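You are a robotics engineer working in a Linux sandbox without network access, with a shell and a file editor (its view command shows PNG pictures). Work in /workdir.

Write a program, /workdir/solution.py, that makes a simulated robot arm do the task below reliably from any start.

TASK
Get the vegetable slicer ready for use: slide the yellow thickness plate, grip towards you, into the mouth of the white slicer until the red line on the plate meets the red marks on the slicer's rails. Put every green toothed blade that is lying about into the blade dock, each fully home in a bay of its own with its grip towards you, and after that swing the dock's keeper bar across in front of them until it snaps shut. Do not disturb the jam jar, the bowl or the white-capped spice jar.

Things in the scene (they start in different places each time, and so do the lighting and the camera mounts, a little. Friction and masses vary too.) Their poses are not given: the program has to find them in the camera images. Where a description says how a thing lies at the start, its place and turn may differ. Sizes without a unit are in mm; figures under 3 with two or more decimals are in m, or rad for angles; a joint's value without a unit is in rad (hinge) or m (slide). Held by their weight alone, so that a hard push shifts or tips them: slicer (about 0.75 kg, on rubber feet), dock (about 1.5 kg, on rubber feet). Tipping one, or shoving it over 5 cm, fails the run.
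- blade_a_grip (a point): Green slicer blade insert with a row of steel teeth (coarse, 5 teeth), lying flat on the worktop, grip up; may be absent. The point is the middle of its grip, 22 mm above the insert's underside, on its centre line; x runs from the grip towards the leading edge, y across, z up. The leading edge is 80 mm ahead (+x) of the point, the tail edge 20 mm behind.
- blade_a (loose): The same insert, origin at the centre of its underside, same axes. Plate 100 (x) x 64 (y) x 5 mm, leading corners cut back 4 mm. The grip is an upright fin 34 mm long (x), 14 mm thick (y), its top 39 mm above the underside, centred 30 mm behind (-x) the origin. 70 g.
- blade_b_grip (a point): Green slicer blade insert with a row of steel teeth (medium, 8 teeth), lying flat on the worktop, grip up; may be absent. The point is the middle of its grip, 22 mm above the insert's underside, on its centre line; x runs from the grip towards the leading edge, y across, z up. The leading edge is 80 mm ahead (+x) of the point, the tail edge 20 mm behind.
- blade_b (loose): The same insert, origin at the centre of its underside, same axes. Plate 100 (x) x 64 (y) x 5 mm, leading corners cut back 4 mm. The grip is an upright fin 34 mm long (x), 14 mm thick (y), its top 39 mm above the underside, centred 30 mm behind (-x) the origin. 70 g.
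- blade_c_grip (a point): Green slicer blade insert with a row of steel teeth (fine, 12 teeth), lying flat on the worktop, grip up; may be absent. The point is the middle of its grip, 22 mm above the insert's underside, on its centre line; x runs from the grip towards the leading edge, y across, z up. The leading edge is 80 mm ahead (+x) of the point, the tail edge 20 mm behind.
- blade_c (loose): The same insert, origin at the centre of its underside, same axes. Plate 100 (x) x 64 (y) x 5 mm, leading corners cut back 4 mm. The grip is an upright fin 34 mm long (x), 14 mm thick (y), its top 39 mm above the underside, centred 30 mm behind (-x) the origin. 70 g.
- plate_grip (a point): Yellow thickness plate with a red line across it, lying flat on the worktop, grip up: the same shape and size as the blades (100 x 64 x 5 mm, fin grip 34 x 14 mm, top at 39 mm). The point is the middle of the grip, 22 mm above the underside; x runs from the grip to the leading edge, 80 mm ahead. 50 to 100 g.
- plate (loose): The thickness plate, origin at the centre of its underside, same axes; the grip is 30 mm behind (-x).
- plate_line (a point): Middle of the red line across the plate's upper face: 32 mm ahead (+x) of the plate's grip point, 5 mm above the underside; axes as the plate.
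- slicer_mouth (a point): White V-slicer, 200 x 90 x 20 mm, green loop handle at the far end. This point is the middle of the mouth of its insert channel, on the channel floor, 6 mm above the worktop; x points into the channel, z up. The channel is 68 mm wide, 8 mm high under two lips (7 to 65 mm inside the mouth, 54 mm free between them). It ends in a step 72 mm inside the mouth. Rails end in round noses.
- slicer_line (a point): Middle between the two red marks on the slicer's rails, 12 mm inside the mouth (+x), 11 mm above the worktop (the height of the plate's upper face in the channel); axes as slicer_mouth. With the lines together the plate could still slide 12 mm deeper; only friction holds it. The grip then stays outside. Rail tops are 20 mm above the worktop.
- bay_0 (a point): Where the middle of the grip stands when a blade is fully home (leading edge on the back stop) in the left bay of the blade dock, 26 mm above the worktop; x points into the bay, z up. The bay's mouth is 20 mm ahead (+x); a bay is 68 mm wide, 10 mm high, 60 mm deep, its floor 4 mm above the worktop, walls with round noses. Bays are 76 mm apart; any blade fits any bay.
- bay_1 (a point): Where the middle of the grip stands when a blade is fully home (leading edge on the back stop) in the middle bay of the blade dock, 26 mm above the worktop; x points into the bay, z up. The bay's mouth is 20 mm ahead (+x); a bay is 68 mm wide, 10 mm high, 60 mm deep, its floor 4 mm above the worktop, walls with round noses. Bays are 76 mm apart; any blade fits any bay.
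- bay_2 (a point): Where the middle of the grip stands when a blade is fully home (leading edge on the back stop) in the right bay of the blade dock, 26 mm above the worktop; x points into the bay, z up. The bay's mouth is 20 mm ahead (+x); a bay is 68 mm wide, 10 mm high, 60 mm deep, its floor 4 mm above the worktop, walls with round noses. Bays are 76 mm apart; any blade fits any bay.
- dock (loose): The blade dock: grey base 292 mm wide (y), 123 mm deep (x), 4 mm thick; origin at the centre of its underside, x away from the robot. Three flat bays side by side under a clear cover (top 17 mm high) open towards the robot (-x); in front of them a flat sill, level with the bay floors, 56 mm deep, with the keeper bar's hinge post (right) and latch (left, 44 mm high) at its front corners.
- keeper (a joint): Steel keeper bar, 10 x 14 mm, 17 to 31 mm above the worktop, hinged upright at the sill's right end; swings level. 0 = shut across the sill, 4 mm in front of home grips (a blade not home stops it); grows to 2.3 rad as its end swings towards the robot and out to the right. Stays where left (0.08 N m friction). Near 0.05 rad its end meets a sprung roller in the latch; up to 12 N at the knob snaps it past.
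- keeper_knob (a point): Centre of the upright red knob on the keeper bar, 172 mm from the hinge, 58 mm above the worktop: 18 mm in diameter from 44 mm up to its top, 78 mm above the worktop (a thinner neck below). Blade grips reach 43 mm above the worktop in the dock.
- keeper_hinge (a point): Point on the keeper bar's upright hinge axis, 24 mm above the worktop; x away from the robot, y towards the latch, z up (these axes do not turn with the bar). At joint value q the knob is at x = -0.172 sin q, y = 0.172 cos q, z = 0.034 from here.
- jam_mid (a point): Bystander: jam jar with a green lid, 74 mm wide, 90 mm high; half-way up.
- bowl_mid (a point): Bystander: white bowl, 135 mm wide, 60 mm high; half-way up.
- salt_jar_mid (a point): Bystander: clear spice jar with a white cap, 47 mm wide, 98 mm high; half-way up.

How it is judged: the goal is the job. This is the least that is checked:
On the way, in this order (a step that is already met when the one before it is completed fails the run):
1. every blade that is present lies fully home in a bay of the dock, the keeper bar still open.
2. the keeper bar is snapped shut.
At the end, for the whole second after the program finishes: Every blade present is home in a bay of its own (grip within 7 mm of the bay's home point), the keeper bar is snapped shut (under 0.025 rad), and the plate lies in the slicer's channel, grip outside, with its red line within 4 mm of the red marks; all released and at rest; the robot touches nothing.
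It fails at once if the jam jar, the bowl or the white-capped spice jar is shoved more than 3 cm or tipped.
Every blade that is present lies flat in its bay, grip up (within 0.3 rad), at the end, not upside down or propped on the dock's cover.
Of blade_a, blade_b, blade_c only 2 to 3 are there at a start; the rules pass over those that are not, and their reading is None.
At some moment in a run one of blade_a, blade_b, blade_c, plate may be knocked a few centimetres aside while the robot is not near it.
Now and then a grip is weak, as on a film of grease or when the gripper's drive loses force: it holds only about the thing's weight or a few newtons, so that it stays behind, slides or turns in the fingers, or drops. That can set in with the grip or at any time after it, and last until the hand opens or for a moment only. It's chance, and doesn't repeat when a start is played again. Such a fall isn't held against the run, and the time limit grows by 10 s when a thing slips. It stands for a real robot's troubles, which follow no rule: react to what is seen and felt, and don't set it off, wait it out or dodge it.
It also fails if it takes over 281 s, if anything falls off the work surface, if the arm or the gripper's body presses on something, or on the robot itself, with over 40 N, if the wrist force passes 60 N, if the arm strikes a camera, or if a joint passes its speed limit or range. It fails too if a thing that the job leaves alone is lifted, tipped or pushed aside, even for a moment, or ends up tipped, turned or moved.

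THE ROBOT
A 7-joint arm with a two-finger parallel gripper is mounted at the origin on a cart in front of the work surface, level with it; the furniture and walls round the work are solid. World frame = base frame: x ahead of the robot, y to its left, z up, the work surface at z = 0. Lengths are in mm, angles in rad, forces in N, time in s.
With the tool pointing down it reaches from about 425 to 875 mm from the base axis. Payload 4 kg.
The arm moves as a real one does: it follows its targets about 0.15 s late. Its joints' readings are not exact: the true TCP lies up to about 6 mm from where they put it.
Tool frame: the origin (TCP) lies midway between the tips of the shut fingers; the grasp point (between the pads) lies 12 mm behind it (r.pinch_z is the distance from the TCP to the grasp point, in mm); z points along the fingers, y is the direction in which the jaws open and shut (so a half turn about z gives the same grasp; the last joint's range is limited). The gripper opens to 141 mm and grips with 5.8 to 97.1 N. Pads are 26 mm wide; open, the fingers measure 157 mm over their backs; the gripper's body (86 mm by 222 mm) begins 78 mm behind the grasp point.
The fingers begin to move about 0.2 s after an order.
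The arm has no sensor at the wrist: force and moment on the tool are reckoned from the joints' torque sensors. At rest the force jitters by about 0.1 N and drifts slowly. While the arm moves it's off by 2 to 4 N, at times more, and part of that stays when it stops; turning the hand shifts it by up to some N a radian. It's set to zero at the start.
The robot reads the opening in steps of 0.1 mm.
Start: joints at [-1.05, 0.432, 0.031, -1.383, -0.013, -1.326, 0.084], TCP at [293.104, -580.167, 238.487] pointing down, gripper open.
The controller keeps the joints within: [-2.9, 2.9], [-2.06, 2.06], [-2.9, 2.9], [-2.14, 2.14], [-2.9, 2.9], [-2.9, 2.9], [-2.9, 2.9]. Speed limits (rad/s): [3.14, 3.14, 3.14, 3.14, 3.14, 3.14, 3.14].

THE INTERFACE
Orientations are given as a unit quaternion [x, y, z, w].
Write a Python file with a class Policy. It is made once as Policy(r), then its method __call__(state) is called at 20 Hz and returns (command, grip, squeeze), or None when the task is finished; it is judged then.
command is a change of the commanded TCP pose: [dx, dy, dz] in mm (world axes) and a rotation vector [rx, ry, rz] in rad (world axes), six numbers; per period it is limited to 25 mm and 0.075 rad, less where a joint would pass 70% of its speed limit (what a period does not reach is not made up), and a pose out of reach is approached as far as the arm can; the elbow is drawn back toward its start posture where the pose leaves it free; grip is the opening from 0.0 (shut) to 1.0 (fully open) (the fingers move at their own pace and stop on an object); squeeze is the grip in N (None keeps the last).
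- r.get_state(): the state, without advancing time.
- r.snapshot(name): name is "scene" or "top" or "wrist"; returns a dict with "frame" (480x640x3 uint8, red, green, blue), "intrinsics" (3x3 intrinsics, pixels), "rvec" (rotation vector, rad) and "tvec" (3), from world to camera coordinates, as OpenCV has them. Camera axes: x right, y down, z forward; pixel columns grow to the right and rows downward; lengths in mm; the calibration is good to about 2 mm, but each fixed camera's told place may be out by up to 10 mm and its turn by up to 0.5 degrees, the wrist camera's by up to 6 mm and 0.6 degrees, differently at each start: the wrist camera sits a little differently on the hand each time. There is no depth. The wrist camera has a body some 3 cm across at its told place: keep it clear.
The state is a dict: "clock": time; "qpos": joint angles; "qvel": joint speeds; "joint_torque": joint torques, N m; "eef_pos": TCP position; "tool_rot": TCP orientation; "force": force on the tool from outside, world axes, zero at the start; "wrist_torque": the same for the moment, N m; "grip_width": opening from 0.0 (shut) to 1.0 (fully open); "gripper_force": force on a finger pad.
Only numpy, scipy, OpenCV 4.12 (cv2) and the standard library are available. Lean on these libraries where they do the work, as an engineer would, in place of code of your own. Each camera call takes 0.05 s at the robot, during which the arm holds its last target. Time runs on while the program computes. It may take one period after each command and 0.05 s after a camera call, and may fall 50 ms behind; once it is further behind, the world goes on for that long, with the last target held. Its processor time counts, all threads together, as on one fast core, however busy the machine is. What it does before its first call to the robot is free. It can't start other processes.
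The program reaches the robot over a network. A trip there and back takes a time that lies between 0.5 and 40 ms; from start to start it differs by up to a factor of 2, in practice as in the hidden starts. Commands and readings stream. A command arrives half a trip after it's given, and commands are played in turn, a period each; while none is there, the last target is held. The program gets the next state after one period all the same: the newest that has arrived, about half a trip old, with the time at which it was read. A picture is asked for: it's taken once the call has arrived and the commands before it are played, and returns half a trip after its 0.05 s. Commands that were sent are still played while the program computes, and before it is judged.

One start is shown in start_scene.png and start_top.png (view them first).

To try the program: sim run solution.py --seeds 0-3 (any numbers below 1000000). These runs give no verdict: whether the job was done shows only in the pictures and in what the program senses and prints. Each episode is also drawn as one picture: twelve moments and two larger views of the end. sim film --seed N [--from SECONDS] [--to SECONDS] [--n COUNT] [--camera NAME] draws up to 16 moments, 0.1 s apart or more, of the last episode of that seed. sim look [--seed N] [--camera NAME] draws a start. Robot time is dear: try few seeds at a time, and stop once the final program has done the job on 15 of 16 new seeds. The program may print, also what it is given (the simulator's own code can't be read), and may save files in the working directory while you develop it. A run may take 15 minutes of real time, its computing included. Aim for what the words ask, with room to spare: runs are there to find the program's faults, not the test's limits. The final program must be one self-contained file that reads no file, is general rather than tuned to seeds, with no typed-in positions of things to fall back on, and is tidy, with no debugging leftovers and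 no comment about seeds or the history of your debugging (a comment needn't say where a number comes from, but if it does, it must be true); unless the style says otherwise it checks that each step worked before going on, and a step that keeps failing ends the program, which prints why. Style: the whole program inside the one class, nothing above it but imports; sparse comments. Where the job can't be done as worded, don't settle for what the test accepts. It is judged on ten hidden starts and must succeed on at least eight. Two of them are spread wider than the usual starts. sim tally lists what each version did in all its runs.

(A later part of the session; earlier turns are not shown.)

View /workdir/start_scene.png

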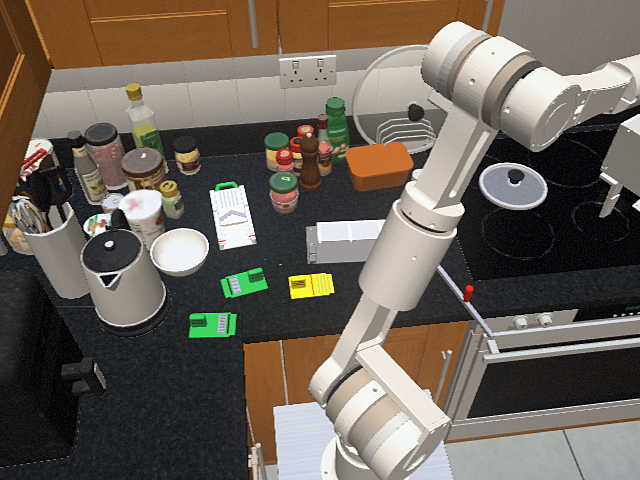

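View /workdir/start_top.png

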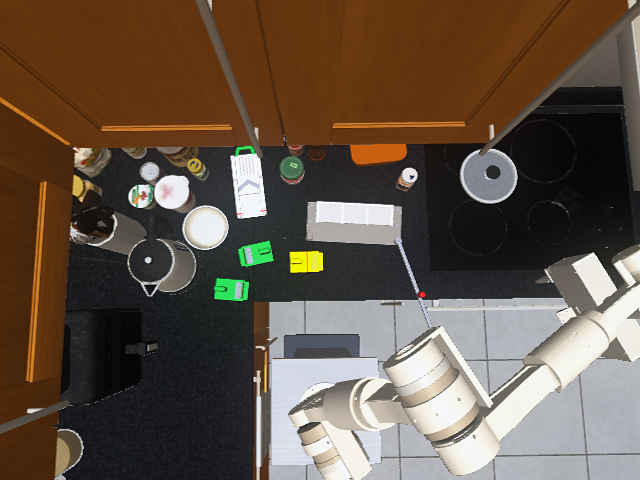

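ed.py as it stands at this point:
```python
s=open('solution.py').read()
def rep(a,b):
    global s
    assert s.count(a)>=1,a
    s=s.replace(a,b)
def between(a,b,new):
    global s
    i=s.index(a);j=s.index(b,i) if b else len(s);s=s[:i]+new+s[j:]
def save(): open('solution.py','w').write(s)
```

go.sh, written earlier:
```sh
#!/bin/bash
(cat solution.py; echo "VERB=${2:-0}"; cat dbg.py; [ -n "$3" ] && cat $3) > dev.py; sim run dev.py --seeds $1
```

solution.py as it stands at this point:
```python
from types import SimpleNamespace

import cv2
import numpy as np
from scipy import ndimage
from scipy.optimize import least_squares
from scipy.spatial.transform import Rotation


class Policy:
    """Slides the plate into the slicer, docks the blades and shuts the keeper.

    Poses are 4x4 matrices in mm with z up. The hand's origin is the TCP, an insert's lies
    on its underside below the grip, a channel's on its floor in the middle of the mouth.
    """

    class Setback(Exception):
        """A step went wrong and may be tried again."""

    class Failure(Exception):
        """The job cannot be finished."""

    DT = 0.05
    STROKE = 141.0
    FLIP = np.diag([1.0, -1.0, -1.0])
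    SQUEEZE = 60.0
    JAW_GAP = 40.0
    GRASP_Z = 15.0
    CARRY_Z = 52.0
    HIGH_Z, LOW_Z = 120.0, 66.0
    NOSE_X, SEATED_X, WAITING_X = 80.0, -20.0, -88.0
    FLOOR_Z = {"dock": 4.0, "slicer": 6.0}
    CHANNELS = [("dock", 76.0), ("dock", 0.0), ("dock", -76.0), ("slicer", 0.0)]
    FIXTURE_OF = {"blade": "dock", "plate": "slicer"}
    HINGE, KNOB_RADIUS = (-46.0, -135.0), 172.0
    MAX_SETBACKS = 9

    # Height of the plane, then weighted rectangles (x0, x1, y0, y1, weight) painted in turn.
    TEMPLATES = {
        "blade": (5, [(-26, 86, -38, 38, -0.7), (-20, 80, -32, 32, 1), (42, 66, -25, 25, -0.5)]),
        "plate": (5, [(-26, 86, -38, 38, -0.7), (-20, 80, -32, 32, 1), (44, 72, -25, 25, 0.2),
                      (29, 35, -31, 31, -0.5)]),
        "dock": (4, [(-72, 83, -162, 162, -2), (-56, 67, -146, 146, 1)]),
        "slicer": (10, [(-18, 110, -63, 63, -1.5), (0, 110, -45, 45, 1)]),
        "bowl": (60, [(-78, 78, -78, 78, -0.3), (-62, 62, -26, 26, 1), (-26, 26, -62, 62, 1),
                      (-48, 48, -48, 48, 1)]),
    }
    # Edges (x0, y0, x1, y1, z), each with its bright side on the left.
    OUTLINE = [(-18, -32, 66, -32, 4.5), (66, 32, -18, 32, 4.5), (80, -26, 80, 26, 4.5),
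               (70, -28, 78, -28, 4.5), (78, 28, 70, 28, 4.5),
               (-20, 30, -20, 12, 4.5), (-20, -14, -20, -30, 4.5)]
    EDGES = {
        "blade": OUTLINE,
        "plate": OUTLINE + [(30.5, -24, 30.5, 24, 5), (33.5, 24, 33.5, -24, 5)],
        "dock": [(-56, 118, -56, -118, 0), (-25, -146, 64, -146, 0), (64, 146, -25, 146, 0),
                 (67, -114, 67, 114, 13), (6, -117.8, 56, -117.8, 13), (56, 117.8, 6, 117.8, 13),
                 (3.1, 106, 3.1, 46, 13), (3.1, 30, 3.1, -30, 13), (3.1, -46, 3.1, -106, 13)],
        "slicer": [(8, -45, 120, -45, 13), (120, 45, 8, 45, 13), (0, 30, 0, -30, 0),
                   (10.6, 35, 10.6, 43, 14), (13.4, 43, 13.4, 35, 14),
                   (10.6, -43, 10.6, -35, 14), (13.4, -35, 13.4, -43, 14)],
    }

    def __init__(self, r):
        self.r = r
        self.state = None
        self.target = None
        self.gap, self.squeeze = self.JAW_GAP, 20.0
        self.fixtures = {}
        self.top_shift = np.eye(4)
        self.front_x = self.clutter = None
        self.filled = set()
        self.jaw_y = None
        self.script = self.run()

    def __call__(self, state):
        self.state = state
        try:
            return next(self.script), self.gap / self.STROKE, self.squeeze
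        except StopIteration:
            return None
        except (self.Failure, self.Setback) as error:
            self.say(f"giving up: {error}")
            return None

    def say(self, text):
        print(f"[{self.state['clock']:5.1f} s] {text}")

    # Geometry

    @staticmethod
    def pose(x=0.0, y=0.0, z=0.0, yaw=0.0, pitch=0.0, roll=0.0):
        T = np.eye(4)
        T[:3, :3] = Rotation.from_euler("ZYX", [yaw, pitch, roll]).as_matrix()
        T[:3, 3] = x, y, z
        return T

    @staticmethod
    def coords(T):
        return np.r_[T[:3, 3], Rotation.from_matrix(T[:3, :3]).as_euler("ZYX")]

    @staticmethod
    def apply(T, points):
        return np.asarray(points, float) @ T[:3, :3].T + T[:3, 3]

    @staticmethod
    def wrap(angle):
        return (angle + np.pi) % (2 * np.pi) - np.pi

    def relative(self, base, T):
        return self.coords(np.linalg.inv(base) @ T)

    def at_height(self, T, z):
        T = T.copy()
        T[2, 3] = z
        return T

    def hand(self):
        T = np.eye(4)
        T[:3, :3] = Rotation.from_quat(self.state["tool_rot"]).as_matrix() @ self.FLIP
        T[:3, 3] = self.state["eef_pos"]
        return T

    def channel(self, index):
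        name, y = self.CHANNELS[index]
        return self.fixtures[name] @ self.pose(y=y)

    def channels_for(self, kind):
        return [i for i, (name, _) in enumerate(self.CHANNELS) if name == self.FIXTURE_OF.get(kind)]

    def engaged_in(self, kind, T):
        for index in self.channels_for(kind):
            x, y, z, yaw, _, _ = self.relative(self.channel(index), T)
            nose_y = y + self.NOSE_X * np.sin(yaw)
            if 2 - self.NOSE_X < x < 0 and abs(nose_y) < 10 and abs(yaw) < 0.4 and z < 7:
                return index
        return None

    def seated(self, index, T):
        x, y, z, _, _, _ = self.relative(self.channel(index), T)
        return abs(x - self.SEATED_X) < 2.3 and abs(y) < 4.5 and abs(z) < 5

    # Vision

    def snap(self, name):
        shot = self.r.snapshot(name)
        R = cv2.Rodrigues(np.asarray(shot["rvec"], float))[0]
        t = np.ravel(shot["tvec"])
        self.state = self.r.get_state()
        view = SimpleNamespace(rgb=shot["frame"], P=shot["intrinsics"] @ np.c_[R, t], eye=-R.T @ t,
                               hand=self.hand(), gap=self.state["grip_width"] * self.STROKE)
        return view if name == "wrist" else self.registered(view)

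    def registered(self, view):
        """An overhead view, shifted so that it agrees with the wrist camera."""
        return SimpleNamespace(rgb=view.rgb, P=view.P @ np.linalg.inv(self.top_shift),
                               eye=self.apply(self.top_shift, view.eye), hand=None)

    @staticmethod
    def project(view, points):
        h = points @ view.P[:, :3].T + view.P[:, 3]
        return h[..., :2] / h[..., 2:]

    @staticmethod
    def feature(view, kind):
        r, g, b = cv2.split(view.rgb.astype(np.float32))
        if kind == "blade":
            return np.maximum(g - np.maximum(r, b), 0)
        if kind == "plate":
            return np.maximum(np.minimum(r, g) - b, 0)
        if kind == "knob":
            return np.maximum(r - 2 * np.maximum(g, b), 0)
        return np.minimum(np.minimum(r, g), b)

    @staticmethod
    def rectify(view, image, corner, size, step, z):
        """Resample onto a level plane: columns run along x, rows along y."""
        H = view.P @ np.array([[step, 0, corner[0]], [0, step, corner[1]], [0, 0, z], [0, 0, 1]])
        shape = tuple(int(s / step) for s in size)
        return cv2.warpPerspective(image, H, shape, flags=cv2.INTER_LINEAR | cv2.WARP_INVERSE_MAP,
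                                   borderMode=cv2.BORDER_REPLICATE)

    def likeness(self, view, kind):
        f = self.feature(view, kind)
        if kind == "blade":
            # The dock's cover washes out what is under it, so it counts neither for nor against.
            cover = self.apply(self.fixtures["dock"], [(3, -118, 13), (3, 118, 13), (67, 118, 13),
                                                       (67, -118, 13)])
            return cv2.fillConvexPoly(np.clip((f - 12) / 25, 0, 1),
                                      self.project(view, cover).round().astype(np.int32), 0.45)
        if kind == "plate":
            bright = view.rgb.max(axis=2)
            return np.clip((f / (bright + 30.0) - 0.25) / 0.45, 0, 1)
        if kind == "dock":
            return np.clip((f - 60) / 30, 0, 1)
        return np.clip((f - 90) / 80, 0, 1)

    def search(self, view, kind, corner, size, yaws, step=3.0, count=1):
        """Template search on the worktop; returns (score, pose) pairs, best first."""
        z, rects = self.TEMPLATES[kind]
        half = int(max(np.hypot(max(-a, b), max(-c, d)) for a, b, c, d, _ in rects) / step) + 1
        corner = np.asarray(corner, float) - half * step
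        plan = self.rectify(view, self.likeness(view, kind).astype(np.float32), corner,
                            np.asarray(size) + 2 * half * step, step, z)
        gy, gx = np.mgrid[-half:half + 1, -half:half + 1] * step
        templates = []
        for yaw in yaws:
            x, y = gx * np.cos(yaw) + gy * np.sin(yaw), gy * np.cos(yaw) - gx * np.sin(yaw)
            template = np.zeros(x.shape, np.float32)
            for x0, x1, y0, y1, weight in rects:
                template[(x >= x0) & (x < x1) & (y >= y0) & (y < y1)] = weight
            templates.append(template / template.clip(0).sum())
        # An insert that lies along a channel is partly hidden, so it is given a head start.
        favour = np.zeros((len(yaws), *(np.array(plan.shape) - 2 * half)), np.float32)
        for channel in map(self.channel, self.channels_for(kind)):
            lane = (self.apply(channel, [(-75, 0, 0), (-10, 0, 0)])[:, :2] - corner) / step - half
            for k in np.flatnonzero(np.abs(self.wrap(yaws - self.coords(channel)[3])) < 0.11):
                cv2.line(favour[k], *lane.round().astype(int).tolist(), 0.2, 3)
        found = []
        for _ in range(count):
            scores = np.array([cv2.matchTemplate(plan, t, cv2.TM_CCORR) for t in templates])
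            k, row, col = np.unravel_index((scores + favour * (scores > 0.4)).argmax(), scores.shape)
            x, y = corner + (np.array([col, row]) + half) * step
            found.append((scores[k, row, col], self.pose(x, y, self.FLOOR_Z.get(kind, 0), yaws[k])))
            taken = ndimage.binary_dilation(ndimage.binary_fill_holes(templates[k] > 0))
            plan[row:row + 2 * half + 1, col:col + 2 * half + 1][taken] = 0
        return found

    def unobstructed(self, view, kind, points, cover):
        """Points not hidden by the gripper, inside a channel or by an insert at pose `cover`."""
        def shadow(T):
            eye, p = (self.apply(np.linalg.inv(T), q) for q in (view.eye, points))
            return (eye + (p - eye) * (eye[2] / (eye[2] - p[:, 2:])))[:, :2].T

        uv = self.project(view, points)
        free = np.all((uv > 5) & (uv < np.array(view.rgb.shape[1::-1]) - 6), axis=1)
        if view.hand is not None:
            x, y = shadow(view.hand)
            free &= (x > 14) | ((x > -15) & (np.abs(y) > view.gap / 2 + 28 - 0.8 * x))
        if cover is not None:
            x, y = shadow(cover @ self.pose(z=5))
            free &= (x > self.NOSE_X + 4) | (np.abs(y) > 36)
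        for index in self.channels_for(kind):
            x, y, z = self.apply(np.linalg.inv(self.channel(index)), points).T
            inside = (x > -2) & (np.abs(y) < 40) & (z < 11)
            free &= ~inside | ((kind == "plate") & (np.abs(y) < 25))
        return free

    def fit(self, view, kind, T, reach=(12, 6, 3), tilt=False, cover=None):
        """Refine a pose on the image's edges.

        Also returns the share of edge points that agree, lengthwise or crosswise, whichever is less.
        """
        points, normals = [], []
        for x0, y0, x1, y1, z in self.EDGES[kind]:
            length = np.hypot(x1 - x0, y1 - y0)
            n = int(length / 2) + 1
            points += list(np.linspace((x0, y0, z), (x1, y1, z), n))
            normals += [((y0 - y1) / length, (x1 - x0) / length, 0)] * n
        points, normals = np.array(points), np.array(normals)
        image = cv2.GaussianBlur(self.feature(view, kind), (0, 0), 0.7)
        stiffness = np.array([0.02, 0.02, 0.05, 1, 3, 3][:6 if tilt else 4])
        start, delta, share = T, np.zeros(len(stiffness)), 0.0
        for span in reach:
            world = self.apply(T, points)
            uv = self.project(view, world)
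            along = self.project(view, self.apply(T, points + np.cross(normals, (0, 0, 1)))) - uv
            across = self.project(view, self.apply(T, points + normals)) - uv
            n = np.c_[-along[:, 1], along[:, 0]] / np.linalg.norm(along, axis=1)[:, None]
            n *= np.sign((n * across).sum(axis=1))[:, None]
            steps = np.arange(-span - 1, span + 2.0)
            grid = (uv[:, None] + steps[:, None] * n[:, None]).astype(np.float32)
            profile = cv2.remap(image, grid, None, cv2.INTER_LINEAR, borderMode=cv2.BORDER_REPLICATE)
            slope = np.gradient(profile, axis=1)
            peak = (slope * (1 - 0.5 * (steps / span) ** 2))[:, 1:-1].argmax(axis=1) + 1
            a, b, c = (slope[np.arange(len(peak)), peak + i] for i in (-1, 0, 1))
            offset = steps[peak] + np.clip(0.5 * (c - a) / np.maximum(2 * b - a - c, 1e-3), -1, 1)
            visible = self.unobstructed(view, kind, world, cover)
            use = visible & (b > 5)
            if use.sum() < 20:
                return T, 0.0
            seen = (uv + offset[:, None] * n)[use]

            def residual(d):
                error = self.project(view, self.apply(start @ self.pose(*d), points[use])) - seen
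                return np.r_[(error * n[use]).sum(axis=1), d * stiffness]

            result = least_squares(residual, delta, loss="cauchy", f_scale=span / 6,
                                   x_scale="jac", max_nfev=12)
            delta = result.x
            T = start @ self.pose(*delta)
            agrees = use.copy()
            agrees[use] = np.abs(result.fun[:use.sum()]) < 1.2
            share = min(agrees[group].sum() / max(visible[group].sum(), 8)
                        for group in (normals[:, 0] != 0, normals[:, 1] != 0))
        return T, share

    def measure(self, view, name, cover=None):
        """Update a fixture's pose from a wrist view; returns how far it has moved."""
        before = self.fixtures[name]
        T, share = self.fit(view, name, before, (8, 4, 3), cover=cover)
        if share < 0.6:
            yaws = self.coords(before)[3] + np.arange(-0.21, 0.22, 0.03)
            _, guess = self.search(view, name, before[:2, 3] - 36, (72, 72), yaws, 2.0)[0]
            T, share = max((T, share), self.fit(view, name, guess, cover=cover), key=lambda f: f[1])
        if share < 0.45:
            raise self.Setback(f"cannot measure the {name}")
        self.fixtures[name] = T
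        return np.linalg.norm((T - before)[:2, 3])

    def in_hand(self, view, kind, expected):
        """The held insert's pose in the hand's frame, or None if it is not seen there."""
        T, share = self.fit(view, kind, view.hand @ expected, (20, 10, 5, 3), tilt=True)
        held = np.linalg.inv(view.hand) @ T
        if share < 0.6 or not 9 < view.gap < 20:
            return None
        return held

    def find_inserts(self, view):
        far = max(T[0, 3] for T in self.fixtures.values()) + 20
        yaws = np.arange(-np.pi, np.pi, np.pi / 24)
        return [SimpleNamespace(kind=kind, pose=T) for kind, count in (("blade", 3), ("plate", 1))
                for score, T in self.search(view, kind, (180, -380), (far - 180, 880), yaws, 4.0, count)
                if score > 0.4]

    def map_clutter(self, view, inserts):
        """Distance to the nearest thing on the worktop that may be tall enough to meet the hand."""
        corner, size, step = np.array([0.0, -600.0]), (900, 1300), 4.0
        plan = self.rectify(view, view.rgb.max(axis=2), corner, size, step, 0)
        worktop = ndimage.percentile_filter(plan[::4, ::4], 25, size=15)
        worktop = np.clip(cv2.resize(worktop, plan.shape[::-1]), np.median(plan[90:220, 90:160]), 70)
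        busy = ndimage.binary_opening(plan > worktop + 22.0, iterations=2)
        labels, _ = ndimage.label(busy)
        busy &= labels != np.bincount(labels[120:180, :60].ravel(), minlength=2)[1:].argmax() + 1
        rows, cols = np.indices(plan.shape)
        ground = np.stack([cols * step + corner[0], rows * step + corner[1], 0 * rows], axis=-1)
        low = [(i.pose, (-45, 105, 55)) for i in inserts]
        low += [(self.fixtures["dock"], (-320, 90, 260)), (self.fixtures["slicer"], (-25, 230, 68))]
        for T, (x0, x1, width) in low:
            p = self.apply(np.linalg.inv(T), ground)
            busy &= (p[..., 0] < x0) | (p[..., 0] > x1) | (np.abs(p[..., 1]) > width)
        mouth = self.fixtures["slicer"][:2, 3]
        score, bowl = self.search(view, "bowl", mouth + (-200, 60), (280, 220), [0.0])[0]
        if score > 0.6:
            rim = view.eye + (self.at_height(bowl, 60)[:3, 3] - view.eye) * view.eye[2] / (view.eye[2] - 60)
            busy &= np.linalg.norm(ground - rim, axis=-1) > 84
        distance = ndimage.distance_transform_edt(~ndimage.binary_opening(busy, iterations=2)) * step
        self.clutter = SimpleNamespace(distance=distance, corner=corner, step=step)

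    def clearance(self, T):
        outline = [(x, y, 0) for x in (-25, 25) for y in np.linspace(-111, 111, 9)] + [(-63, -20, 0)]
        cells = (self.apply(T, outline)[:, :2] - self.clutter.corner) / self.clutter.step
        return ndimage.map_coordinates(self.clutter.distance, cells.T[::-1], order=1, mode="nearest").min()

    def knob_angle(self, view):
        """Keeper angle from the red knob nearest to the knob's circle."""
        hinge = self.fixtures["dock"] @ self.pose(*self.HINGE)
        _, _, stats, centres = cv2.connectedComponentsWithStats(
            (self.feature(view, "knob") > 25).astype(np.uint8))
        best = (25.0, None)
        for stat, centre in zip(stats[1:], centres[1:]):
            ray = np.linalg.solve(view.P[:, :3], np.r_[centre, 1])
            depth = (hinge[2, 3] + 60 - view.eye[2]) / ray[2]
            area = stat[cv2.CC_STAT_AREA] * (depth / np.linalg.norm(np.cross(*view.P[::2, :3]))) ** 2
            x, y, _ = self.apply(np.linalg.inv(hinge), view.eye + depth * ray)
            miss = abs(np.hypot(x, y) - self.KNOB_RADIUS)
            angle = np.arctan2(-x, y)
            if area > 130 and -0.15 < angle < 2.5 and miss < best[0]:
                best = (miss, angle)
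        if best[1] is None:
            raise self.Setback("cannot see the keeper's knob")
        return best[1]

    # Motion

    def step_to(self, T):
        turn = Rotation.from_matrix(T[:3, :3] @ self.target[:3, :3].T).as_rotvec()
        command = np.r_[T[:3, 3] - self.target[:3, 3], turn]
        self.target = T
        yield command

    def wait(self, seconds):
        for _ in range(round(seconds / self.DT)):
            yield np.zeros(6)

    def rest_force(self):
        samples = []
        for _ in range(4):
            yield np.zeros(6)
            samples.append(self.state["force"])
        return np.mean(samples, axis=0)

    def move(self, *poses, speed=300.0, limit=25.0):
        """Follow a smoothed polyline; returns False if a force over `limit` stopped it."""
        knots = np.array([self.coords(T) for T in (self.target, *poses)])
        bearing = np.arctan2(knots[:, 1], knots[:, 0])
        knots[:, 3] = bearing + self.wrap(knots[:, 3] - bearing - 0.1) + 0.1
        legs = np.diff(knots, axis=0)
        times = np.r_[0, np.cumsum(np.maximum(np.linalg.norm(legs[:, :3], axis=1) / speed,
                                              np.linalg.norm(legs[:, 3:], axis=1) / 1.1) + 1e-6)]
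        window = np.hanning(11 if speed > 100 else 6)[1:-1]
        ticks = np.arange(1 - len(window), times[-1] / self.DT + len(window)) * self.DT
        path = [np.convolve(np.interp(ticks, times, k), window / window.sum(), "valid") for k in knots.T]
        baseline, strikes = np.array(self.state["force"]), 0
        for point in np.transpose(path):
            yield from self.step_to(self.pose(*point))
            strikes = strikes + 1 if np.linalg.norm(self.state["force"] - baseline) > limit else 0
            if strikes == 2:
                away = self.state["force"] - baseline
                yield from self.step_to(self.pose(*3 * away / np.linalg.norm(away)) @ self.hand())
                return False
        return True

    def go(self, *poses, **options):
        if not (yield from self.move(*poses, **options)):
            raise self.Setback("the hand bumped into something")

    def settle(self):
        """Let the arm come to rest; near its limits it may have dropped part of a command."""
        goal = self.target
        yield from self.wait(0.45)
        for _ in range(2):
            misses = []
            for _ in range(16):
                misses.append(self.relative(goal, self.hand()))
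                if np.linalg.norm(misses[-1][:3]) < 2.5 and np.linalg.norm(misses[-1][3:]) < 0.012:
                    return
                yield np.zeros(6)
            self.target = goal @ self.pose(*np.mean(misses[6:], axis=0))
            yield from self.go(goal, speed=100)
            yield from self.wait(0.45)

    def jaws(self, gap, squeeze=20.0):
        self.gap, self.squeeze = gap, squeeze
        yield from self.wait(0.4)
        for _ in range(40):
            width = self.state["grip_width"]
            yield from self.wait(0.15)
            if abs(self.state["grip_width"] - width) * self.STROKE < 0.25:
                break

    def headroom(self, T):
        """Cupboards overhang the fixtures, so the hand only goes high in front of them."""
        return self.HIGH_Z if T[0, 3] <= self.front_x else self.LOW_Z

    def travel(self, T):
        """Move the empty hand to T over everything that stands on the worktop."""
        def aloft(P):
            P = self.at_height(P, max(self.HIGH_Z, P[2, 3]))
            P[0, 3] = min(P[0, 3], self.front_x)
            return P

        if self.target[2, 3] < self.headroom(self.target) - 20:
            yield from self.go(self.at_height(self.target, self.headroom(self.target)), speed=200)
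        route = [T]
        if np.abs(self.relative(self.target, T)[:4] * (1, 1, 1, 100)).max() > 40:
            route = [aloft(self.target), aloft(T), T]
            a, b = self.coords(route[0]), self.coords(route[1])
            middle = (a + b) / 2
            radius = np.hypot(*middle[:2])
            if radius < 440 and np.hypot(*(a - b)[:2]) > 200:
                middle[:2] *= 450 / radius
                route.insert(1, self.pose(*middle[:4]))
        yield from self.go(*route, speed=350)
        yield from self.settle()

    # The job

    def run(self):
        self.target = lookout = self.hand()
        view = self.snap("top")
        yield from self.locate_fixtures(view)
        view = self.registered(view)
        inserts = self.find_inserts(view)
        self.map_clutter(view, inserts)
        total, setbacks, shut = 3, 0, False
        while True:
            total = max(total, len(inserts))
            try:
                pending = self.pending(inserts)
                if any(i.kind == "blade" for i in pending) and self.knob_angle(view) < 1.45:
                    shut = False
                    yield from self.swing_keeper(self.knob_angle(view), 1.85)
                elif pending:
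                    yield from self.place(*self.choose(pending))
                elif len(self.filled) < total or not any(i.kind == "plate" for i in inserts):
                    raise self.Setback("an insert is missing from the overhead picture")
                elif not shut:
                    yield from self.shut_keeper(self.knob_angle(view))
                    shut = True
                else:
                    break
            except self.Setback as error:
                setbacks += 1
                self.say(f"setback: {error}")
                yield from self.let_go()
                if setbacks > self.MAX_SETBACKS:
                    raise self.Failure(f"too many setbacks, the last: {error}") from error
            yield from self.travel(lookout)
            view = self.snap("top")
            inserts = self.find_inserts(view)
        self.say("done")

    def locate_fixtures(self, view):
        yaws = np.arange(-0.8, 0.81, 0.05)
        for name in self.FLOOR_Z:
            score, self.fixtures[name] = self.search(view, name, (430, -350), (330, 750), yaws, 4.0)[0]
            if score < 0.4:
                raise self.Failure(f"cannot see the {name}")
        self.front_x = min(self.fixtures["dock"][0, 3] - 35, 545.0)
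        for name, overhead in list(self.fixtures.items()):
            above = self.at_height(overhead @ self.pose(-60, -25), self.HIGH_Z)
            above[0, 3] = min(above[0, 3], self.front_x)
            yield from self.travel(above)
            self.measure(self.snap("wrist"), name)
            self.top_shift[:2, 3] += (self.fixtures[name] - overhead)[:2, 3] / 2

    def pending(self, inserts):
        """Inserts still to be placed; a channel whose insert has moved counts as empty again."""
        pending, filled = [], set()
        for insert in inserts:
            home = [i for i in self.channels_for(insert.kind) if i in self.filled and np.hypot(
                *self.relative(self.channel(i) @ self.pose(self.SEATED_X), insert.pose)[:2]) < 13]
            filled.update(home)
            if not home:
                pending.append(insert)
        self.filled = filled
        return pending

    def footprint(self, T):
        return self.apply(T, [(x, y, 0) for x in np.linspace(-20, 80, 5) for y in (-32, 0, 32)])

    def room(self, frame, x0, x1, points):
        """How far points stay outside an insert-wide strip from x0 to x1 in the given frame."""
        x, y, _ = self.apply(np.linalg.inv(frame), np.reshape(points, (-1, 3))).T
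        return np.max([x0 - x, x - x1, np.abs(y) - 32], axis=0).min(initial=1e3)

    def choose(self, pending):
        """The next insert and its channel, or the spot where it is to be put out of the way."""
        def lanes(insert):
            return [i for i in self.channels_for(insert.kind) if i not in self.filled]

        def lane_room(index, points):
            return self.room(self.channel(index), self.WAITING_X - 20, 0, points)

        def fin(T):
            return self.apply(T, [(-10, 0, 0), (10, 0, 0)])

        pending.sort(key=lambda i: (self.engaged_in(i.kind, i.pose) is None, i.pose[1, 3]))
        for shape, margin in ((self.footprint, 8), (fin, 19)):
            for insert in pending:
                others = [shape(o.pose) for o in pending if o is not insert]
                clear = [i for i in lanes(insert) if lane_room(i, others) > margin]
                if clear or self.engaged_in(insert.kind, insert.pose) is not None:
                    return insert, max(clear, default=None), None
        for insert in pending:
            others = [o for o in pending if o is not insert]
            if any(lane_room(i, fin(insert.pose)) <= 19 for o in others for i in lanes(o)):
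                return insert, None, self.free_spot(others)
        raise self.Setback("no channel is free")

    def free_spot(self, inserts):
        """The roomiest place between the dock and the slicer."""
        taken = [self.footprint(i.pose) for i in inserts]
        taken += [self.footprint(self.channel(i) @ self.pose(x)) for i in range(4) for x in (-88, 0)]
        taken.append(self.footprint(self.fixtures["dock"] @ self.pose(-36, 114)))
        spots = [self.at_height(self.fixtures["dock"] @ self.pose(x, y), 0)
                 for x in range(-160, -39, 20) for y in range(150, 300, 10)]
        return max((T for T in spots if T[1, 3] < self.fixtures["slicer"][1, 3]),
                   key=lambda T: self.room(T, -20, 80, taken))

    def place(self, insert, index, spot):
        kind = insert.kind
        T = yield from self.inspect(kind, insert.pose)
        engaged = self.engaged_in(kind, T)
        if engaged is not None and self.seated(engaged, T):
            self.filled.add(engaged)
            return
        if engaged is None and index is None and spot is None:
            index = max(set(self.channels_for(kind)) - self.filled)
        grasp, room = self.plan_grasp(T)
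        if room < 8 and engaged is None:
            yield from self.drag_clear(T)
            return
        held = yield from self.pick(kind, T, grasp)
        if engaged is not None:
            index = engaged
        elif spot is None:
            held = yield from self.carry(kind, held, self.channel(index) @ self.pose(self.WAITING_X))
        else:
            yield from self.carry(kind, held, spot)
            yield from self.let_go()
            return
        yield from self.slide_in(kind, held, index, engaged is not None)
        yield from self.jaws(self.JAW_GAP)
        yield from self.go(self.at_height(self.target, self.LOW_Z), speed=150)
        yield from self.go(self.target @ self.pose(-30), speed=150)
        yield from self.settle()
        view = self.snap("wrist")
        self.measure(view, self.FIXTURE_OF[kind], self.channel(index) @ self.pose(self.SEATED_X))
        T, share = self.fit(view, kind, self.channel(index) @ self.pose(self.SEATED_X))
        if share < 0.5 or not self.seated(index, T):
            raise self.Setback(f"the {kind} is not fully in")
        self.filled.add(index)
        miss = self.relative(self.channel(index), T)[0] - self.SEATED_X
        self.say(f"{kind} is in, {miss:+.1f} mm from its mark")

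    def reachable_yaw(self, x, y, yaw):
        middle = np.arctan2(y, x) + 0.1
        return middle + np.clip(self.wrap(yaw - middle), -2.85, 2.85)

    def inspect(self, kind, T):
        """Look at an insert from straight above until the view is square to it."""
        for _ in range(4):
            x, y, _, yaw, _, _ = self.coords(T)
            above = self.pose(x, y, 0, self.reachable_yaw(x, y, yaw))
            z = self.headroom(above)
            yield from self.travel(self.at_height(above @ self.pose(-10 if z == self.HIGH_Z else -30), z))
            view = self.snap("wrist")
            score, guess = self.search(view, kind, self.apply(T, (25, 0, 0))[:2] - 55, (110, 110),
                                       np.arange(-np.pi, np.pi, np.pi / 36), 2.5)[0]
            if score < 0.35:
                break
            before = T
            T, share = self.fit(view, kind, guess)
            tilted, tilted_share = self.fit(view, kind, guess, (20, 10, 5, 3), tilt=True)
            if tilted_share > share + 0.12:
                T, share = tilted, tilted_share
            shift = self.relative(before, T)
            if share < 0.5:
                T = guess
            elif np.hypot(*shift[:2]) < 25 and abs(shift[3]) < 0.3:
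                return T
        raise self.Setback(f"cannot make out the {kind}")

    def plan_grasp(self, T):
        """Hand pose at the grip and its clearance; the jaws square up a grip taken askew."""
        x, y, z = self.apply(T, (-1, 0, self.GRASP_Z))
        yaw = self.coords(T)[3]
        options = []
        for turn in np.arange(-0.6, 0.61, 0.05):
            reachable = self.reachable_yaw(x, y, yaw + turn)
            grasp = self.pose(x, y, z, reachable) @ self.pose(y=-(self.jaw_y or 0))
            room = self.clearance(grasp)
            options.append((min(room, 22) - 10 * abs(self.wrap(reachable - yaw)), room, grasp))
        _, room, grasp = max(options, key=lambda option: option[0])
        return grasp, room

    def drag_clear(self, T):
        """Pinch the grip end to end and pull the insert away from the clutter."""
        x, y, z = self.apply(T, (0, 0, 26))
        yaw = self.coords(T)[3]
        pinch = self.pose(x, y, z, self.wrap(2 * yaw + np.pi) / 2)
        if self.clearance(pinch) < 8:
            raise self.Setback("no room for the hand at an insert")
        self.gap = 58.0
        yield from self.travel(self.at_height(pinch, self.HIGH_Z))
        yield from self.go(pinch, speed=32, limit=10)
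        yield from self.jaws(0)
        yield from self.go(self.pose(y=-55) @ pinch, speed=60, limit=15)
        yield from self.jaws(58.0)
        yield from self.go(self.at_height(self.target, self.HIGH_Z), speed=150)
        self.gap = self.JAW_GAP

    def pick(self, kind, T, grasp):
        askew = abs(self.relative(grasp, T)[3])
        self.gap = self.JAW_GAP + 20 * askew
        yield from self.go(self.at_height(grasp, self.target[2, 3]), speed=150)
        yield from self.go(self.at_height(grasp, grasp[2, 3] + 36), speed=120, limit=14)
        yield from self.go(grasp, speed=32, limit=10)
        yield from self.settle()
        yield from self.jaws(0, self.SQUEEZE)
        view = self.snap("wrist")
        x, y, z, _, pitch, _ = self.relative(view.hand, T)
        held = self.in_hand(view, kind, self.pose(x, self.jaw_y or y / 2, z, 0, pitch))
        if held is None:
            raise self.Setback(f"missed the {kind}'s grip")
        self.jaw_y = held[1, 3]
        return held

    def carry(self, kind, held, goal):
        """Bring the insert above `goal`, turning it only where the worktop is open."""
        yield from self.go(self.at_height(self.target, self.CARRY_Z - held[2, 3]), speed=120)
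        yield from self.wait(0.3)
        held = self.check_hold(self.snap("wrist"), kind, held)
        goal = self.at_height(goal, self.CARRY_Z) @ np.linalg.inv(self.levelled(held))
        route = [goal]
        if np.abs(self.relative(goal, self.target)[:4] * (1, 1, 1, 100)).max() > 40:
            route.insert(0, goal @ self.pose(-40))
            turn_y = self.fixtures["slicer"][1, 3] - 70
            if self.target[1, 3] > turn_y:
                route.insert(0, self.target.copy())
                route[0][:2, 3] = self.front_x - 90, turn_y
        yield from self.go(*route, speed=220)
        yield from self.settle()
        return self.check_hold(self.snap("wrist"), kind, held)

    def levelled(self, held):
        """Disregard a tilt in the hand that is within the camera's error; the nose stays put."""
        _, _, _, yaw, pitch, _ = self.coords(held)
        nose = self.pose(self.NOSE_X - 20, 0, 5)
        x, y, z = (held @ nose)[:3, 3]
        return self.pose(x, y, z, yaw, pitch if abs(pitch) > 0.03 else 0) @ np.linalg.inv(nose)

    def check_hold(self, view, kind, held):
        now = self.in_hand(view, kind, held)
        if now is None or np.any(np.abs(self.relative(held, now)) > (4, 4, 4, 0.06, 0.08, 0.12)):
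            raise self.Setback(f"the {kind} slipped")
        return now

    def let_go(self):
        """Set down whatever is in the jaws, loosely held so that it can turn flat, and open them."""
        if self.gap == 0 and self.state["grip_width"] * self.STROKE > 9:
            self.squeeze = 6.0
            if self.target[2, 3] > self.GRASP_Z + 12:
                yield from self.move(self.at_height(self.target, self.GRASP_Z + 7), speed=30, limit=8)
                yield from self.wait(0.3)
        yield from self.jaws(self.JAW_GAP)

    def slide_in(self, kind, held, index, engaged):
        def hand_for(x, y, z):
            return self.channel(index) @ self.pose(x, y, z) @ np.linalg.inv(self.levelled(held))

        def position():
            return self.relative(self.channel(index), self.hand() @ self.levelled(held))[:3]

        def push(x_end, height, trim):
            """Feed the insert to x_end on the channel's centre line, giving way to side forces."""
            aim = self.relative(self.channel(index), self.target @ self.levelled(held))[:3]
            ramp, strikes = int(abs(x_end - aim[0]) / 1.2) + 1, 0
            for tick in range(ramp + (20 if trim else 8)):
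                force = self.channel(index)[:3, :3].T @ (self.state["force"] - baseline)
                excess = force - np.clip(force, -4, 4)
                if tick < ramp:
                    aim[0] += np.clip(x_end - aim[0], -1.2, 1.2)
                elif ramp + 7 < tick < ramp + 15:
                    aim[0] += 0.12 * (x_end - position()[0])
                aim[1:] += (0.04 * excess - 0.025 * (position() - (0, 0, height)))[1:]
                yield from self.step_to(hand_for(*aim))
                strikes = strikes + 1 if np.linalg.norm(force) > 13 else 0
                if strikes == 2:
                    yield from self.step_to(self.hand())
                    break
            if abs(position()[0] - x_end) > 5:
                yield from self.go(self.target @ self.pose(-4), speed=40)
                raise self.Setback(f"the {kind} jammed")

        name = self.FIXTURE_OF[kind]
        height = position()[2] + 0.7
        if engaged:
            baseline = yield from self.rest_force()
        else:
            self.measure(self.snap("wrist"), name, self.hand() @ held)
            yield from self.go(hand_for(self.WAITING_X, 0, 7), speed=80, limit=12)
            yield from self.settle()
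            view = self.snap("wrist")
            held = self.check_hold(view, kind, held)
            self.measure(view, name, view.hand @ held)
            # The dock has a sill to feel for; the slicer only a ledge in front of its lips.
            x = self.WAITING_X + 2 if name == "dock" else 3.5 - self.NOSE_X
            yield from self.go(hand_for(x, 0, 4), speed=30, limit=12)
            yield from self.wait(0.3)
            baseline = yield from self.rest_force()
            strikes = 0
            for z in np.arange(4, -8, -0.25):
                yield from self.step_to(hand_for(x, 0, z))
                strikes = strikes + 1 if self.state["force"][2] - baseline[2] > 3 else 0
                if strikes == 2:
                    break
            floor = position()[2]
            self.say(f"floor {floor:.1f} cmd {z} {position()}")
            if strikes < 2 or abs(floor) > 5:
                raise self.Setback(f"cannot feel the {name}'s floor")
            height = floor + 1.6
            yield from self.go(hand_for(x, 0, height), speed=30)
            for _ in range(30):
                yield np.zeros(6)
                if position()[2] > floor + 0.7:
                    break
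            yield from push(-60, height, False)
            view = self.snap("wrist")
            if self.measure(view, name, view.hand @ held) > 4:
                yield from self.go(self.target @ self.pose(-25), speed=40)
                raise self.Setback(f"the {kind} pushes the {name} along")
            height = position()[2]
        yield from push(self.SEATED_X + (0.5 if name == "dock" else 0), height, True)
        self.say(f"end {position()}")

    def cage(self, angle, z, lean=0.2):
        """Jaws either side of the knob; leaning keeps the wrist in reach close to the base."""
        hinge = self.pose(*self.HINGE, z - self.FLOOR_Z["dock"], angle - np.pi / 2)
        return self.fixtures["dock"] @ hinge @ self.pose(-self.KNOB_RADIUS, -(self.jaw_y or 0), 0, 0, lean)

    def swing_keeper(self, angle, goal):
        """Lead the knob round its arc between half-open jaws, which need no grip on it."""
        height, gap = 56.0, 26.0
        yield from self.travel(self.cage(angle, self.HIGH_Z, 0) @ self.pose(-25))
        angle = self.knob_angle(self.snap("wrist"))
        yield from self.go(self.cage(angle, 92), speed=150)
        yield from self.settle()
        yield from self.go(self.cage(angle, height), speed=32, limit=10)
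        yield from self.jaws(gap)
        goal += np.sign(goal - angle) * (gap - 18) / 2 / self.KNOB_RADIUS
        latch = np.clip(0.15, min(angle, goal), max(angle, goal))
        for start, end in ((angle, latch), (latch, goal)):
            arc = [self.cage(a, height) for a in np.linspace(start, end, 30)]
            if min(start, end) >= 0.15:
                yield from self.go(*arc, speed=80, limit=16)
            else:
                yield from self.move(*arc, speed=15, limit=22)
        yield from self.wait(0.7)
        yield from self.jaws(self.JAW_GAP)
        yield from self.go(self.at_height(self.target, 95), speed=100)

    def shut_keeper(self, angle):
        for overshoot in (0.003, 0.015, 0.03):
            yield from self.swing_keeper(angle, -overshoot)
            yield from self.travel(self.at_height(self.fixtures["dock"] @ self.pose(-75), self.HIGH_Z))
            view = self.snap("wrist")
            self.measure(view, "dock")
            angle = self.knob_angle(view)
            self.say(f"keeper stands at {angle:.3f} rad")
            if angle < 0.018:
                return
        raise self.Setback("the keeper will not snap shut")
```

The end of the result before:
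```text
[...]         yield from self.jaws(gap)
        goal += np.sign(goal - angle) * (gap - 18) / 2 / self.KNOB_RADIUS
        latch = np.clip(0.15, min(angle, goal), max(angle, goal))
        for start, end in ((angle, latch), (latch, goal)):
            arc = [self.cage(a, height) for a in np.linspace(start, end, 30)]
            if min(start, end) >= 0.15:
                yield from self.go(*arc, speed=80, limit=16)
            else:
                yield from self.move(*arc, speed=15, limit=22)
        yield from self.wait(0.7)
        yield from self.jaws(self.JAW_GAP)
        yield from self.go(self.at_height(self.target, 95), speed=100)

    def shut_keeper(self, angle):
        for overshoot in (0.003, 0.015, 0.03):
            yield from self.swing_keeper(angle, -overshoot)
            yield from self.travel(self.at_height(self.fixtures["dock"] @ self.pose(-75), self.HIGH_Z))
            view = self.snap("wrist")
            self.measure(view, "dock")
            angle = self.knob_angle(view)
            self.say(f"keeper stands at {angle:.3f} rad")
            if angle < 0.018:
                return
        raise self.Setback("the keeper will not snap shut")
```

```bash
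cd /workdir; python3 - <<'E'
from ed import *
rep("HIGH_Z, LOW_Z = 120.0, 66.0","HIGH_Z, LOW_Z = 135.0, 66.0")
rep("""        outline = [(x, y, 0) for x in (-25, 25) for y in np.linspace(-111, 111, 9)] + [(-63, -20, 0)]
""","""        \"\"\"Room around the gripper's body and the bracket on its back, for a hand at T.\"\"\"
        outline = [(x, y, 0) for x in (-25, 25) for y in np.linspace(-111, 111, 9)]
        outline += [(-70, y, 0) for y in (-22, 0, 22)]
""")
rep("""        "dock": [(-56, 118, -56, -118, 0), (-25, -146, 64, -146, 0), (64, 146, -25, 146, 0),
                 (67, -114, 67, 114, 13), (6, -117.8, 56, -117.8, 13), (56, 117.8, 6, 117.8, 13),
                 (3.1, 106, 3.1, 46, 13), (3.1, 30, 3.1, -30, 13), (3.1, -46, 3.1, -106, 13)],
""","""        "dock": BAYS + [(-56, 118, -56, -118, 0)],
        "dock behind keeper": BAYS,
""")
rep("    EDGES = {","""    BAYS = [(-25, -146, 64, -146, 0), (64, 146, -25, 146, 0), (67, -114, 67, 114, 13),
            (6, -117.8, 56, -117.8, 13), (56, 117.8, 6, 117.8, 13),
            (3.1, 106, 3.1, 46, 13), (3.1, 30, 3.1, -30, 13), (3.1, -46, 3.1, -106, 13)]
    EDGES = {""")
between("    def measure(","    def in_hand",'''    def measure(self, view, name, cover=None, model=None):
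        """Update a fixture's pose from a wrist view; returns how far it has moved."""
        before, model = self.fixtures[name], model or name
        T, share = self.fit(view, model, before, (8, 4, 3), cover=cover)
        if share < 0.7:
            yaws = self.coords(before)[3] + np.arange(-0.21, 0.22, 0.03)
            _, guess = self.search(view, name, before[:2, 3] - 36, (72, 72), yaws, 2.0)[0]
            T, share = max((T, share), self.fit(view, model, guess, cover=cover), key=lambda f: f[1])
        if share < 0.55:
            raise self.Setback(f"cannot measure the {name}")
        self.fixtures[name] = T
        return np.linalg.norm((T - before)[:2, 3])

''')
between("    def seated(","    # Vision",'''    def seated(self, index, T, tolerance=2.3):
        x, y, z, _, _, _ = self.relative(self.channel(index), T)
        return abs(x - self.SEATED_X) < tolerance and abs(y) < tolerance + 2 and abs(z) < 6

''')
rep("""                elif not shut:
                    yield from self.shut_keeper(self.knob_angle(view))
                    shut = True
                else:
                    break
""","""                else:
                    if not shut:
                        yield from self.shut_keeper(self.knob_angle(view))
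                        shut = True
                    yield from self.audit("plate", 2.8)
                    break
""")
rep("""            above = self.at_height(overhead @ self.pose(-60, -25), self.HIGH_Z)
            above[0, 3] = min(above[0, 3], self.front_x)
            yield from self.travel(above)
            self.measure(self.snap("wrist"), name)
            self.top_shift[:2, 3] += (self.fixtures[name] - overhead)[:2, 3] / 2
""","""            self.measure((yield from self.survey(name)), name)
            self.top_shift[:2, 3] += (self.fixtures[name] - overhead)[:2, 3] / 2

    def survey(self, name):
        above = self.at_height(self.fixtures[name] @ self.pose(-62, -25), self.HIGH_Z)
        above[0, 3] = min(above[0, 3], self.front_x)
        yield from self.travel(above)
        return self.snap("wrist")

    def confirm(self, view, kind, index, tolerance):
        \"\"\"Check that a channel holds its insert; returns the distance from the mark.\"\"\"
        self.filled.discard(index)
        T, share = self.fit(view, kind, self.channel(index) @ self.pose(self.SEATED_X))
        if share < 0.5 or not self.seated(index, T, tolerance):
            raise self.Setback(f"a {kind} is not fully in")
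        self.filled.add(index)
        return self.relative(self.channel(index), T)[0] - self.SEATED_X

    def audit(self, kind, tolerance):
        \"\"\"Look closely at placed inserts: the overhead camera misses a small knock.\"\"\"
        name = self.FIXTURE_OF[kind]
        view = yield from self.survey(name)
        if name == "dock":
            self.measure(view, name, model="dock behind keeper")
        else:
            self.measure(view, name, self.fixtures[name] @ self.pose(self.SEATED_X))
        misses = [self.confirm(view, kind, index, tolerance)
                  for index in self.channels_for(kind) if index in self.filled]
        self.say(f"{name} checked: {np.round(misses, 1)} mm from the marks")
        return view
""")
between("        T, share = self.fit(view, kind, self.channel(index) @ self.pose(self.SEATED_X))\n        if share < 0.5 or not self.seated(index, T):","    def reachable_yaw",'''        self.say(f"{kind} is in, {self.confirm(view, kind, index, 2.3):+.1f} mm from its mark")

''')
between("    def plan_grasp(","    def carry",'''    def plan_grasp(self, T):
        """Hand pose at the grip and its clearance; the jaws square up a grip taken askew."""
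        x, y, z = self.apply(T, (-1, 0, self.GRASP_Z))
        yaw = self.coords(T)[3]
        options = []
        for turn in np.arange(-0.6, 0.61, 0.05):
            reachable = self.reachable_yaw(x, y, yaw + turn)
            grasp = self.pose(x, y, z, reachable) @ self.pose(y=-(self.jaw_y or 0))
            room = self.clearance(grasp)
            options.append((min(room, 22) - 10 * abs(self.wrap(reachable - yaw)), room, grasp))
        _, room, grasp = max(options, key=lambda option: option[0])
        return grasp, room

    def descend(self, grasp, T):
        self.gap = self.JAW_GAP + 20 * abs(np.sin(self.relative(grasp, T)[3]))
        yield from self.go(self.at_height(grasp, self.target[2, 3]), speed=150)
        if self.target[2, 3] > T[2, 3] + 60:
            crowded = self.clearance(grasp) < 30
            yield from self.go(self.at_height(grasp, T[2, 3] + 52), speed=40 if crowded else 120, limit=12)
        yield from self.go(grasp, speed=32, limit=10)
        yield from self.settle()

    def drag_clear(self, T):
        """Pull an insert away from the clutter with the hand turned round, which needs less room."""
        grasp, room = self.plan_grasp(T @ self.pose(z=9, yaw=np.pi))
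        if room < 2:
            raise self.Setback("no room for the hand at an insert")
        yield from self.descend(grasp, T)
        yield from self.jaws(0)
        yield from self.go(self.pose(y=-50) @ grasp, speed=60, limit=15)
        yield from self.wait(0.3)
        yield from self.jaws(self.JAW_GAP)

    def pick(self, kind, T, grasp):
        """Close on the grip, once more if it is caught by one end; returns its pose in the hand."""
        yield from self.descend(grasp, T)
        x, y, z, _, pitch, _ = self.relative(self.hand(), T)
        for _ in range(3):
            yield from self.jaws(0, self.SQUEEZE)
            view = self.snap("wrist")
            guesses = (self.pose(x + shift, self.jaw_y or y / 2, z, 0, pitch) for shift in (0, 8, -8))
            held = next((h for g in guesses if (h := self.in_hand(view, kind, g)) is not None), None)
            if held is None:
                break
            self.jaw_y = held[1, 3]
            if -4 < held[0, 3] < 8:
                return held
            yield from self.jaws(self.JAW_GAP - 10)
            yield from self.go(self.target @ self.pose(held[0, 3] - 1), speed=30, limit=10)
            yield from self.settle()
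        raise self.Setback(f"missed the {kind}'s grip")

''')
between("    def cage(",None,'''    def cage(self, angle, z=56.0, lean=0.2):
        """Jaws either side of the knob; leaning keeps the wrist in reach close to the base."""
        hinge = self.pose(*self.HINGE, z - self.FLOOR_Z["dock"], angle - np.pi / 2)
        return self.fixtures["dock"] @ hinge @ self.pose(-self.KNOB_RADIUS, -(self.jaw_y or 0), 0, 0, lean)

    def swing_keeper(self, angle, goal):
        """Lead the knob round its arc between half-open jaws, which need no grip on it."""
        def arc(start, end):
            return [self.cage(a) for a in np.linspace(start, end, 30)]

        yield from self.travel(self.cage(angle, 115, 0) @ self.pose(-25))
        angle = self.knob_angle(self.snap("wrist"))
        yield from self.go(self.cage(angle, 92), speed=150)
        yield from self.settle()
        yield from self.go(self.cage(angle), speed=32, limit=10)
        yield from self.jaws(26.0, self.SQUEEZE)
        if goal > angle:
            yield from self.go(*arc(angle, angle + 0.2), speed=15, limit=26)
            yield from self.go(*arc(angle + 0.2, goal), speed=80, limit=16)
        else:
            if angle > 0.12:
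                yield from self.go(*arc(angle, 0.12), speed=80, limit=16)
            yield from self.press_latch(min(angle, 0.12))
        yield from self.wait(0.4)
        yield from self.jaws(self.JAW_GAP)
        yield from self.go(self.at_height(self.target, 95), speed=100)

    def press_latch(self, start):
        """Press on until the finger feels the bar jump past the roller."""
        peak = 0.0
        for angle in np.arange(start, -0.14, -0.0025):
            yield from self.step_to(self.cage(angle))
            force = self.state["gripper_force"]
            peak = max(peak, force) if angle < 0.09 else 0.0
            overrun = self.relative(self.cage(0), self.hand())[1] > 12
            if (peak > 1.3 and force < 0.4 * peak) or force > 9 or overrun:
                break
        self.say(f"latch {angle:.3f} peak {peak:.1f} now {force:.1f} {overrun}")

    def shut_keeper(self, angle):
        yield from self.audit("blade", 3.0)
        yield from self.swing_keeper(angle, 0.0)
        angle = self.knob_angle((yield from self.audit("blade", 5.0)))
        if angle > 0.02:
            raise self.Setback(f"the keeper is still {angle:.3f} rad open")
        self.say(f"keeper is shut, at {angle:.3f} rad")
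''')
rep("""        if self.target[2, 3] < self.headroom(self.target) - 20:""","""        if self.target[2, 3] < min(self.headroom(self.target), 110) - 20:""")
rep("            P = self.at_height(P, max(self.HIGH_Z, P[2, 3]))","            P = self.at_height(P, max(self.HIGH_Z, P[2, 3]))")
save()
E
./go.sh 15,1,2 0
```

```text
seed 15: ran (126.91 s, 1.88 s of it while the program computed)
  peaks (forces smoothed over 0.04 s; joint_speed as a share of its limit): {'wrist_N': 14.66, 'joint_speed': 0.37}
  printed:
    [ 19.8 s] floor -3.2 cmd -4.75 [-86.72   0.37  -3.19]
    [ 25.0 s] end [-20.54   0.11  -1.78]
    [ 27.7 s] blade is in, -0.7 mm from its mark
    [ 47.2 s] floor -2.6 cmd -4.5 [-87.08   0.27  -2.58]
    [ 52.0 s] end [-20.31  -0.09  -1.88]
    [ 54.6 s] blade is in, -0.6 mm from its mark
       grasp room 0.0 askew -0.0
       grasp room 22.8 askew 0.55
    [ 92.1 s] floor 1.0 cmd -0.5 [-77.6    0.74   1.03]
    [ 96.8 s] end [-20.28   0.19   2.51]
    [ 99.4 s] plate is in, -1.2 mm from its mark
    [106.3 s] dock checked: [-0.5 -0.7] mm from the marks
    [119.2 s] latch -0.078 peak 4.3 now 0.3 False
    [123.5 s] dock checked: [-0.4 -0.5] mm from the marks
    [123.5 s] keeper is shut, at 0.013 rad
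    [125.5 s] slicer checked: [-0.9] mm from the marks
    [125.5 s] done
    id 69328162
seed 1: ran (190.63 s, 4.55 s of it while the program computed)
  peaks (forces smoothed over 0.04 s; joint_speed as a share of its limit): {'wrist_N': 8.85, 'joint_speed': 0.61}
  printed:
    [ 19.7 s] floor -2.6 cmd -4.25 [-86.8    0.5   -2.59]
    [ 25.2 s] end [-20.31   0.67  -0.51]
    [ 27.9 s] blade is in, -0.5 mm from its mark
    [ 47.4 s] floor 0.3 cmd -1.5 [-76.2    1.14   0.34]
    [ 52.1 s] end [-20.32   0.14   1.8 ]
    [ 54.9 s] plate is in, -0.5 mm from its mark
    [ 78.1 s] floor -6.7 cmd -7.75 [-86.94   0.59  -6.67]
    [ 78.1 s] setback: cannot feel the dock's floor
    [ 82.4 s] setback: cannot see the keeper's knob
    [ 97.2 s] floor -0.9 cmd -2.25 [-87.28   0.63  -0.89]
    [103.2 s] end [-20.15   0.02   1.  ]
    [105.9 s] blade is in, -0.6 mm from its mark
    [111.9 s] setback: a blade is not fully in
    [122.0 s] setback: missed the blade's grip
    [133.1 s] setback: missed the blade's grip
    [144.3 s] setback: missed the blade's grip
    [155.3 s] setback: missed the blade's grip
    [166.4 s] setback: missed the blade's grip
    [177.4 s] setback: missed the blade's grip
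    [188.5 s] setback: missed the blade's grip
    [189.3 s] giving up: too many setbacks, the last: missed the blade's grip
    id 77169632
seed 2: ran (163.06 s, 3.18 s of it while the program computed)
  peaks (forces smoothed over 0.04 s; joint_speed as a share of its limit): {'wrist_N': 12.25, 'joint_speed': 0.47}
  printed:
    [ 20.7 s] floor -2.4 cmd -4.25 [-87.22   0.19  -2.43]
    [ 25.3 s] end [-20.38  -0.13  -1.22]
    [ 28.0 s] blade is in, -0.5 mm from its mark
    [ 45.6 s] floor 0.7 cmd -0.75 [-77.34   0.73   0.7 ]
    [ 50.2 s] end [-20.37   0.36   2.17]
    [ 53.0 s] plate is in, -1.4 mm from its mark
    [ 56.5 s] setback: cannot see the keeper's knob
    [ 74.7 s] floor -1.5 cmd -3.5 [-87.11   0.43  -1.54]
    [ 79.5 s] end [-20.11   0.08  -0.29]
    [ 82.2 s] blade is in, -0.5 mm from its mark
       grasp room 23.0 askew 0.05
    [103.8 s] floor -2.0 cmd -3.5 [-86.83   0.51  -1.97]
    [109.3 s] end [-19.95  -0.03   0.26]
    [112.0 s] blade is in, -0.4 mm from its mark
    [118.1 s] dock checked: [-0.4 -0.3 -0.1] mm from the marks
    [130.5 s] latch -0.058 peak 4.4 now 1.2 False
    [134.9 s] dock checked: [-0.6 -0.4 -0.2] mm from the marks
    [134.9 s] keeper is shut, at 0.001 rad
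    [136.9 s] setback: a plate is not fully in
    [150.2 s] end [-20.42   4.4   -0.51]
    [154.4 s] plate is in, -1.6 mm from its mark
    [161.3 s] slicer checked: [-1.3] mm from the marks
    [161.3 s] done
    id 80053517
seed 1 drawn, picture: /workdir/pics/film_28_1.png
seed 2 drawn, picture: /workdir/pics/film_28_2.png
seed 15 drawn, picture: /workdir/pics/film_28_15.png
3 run
```

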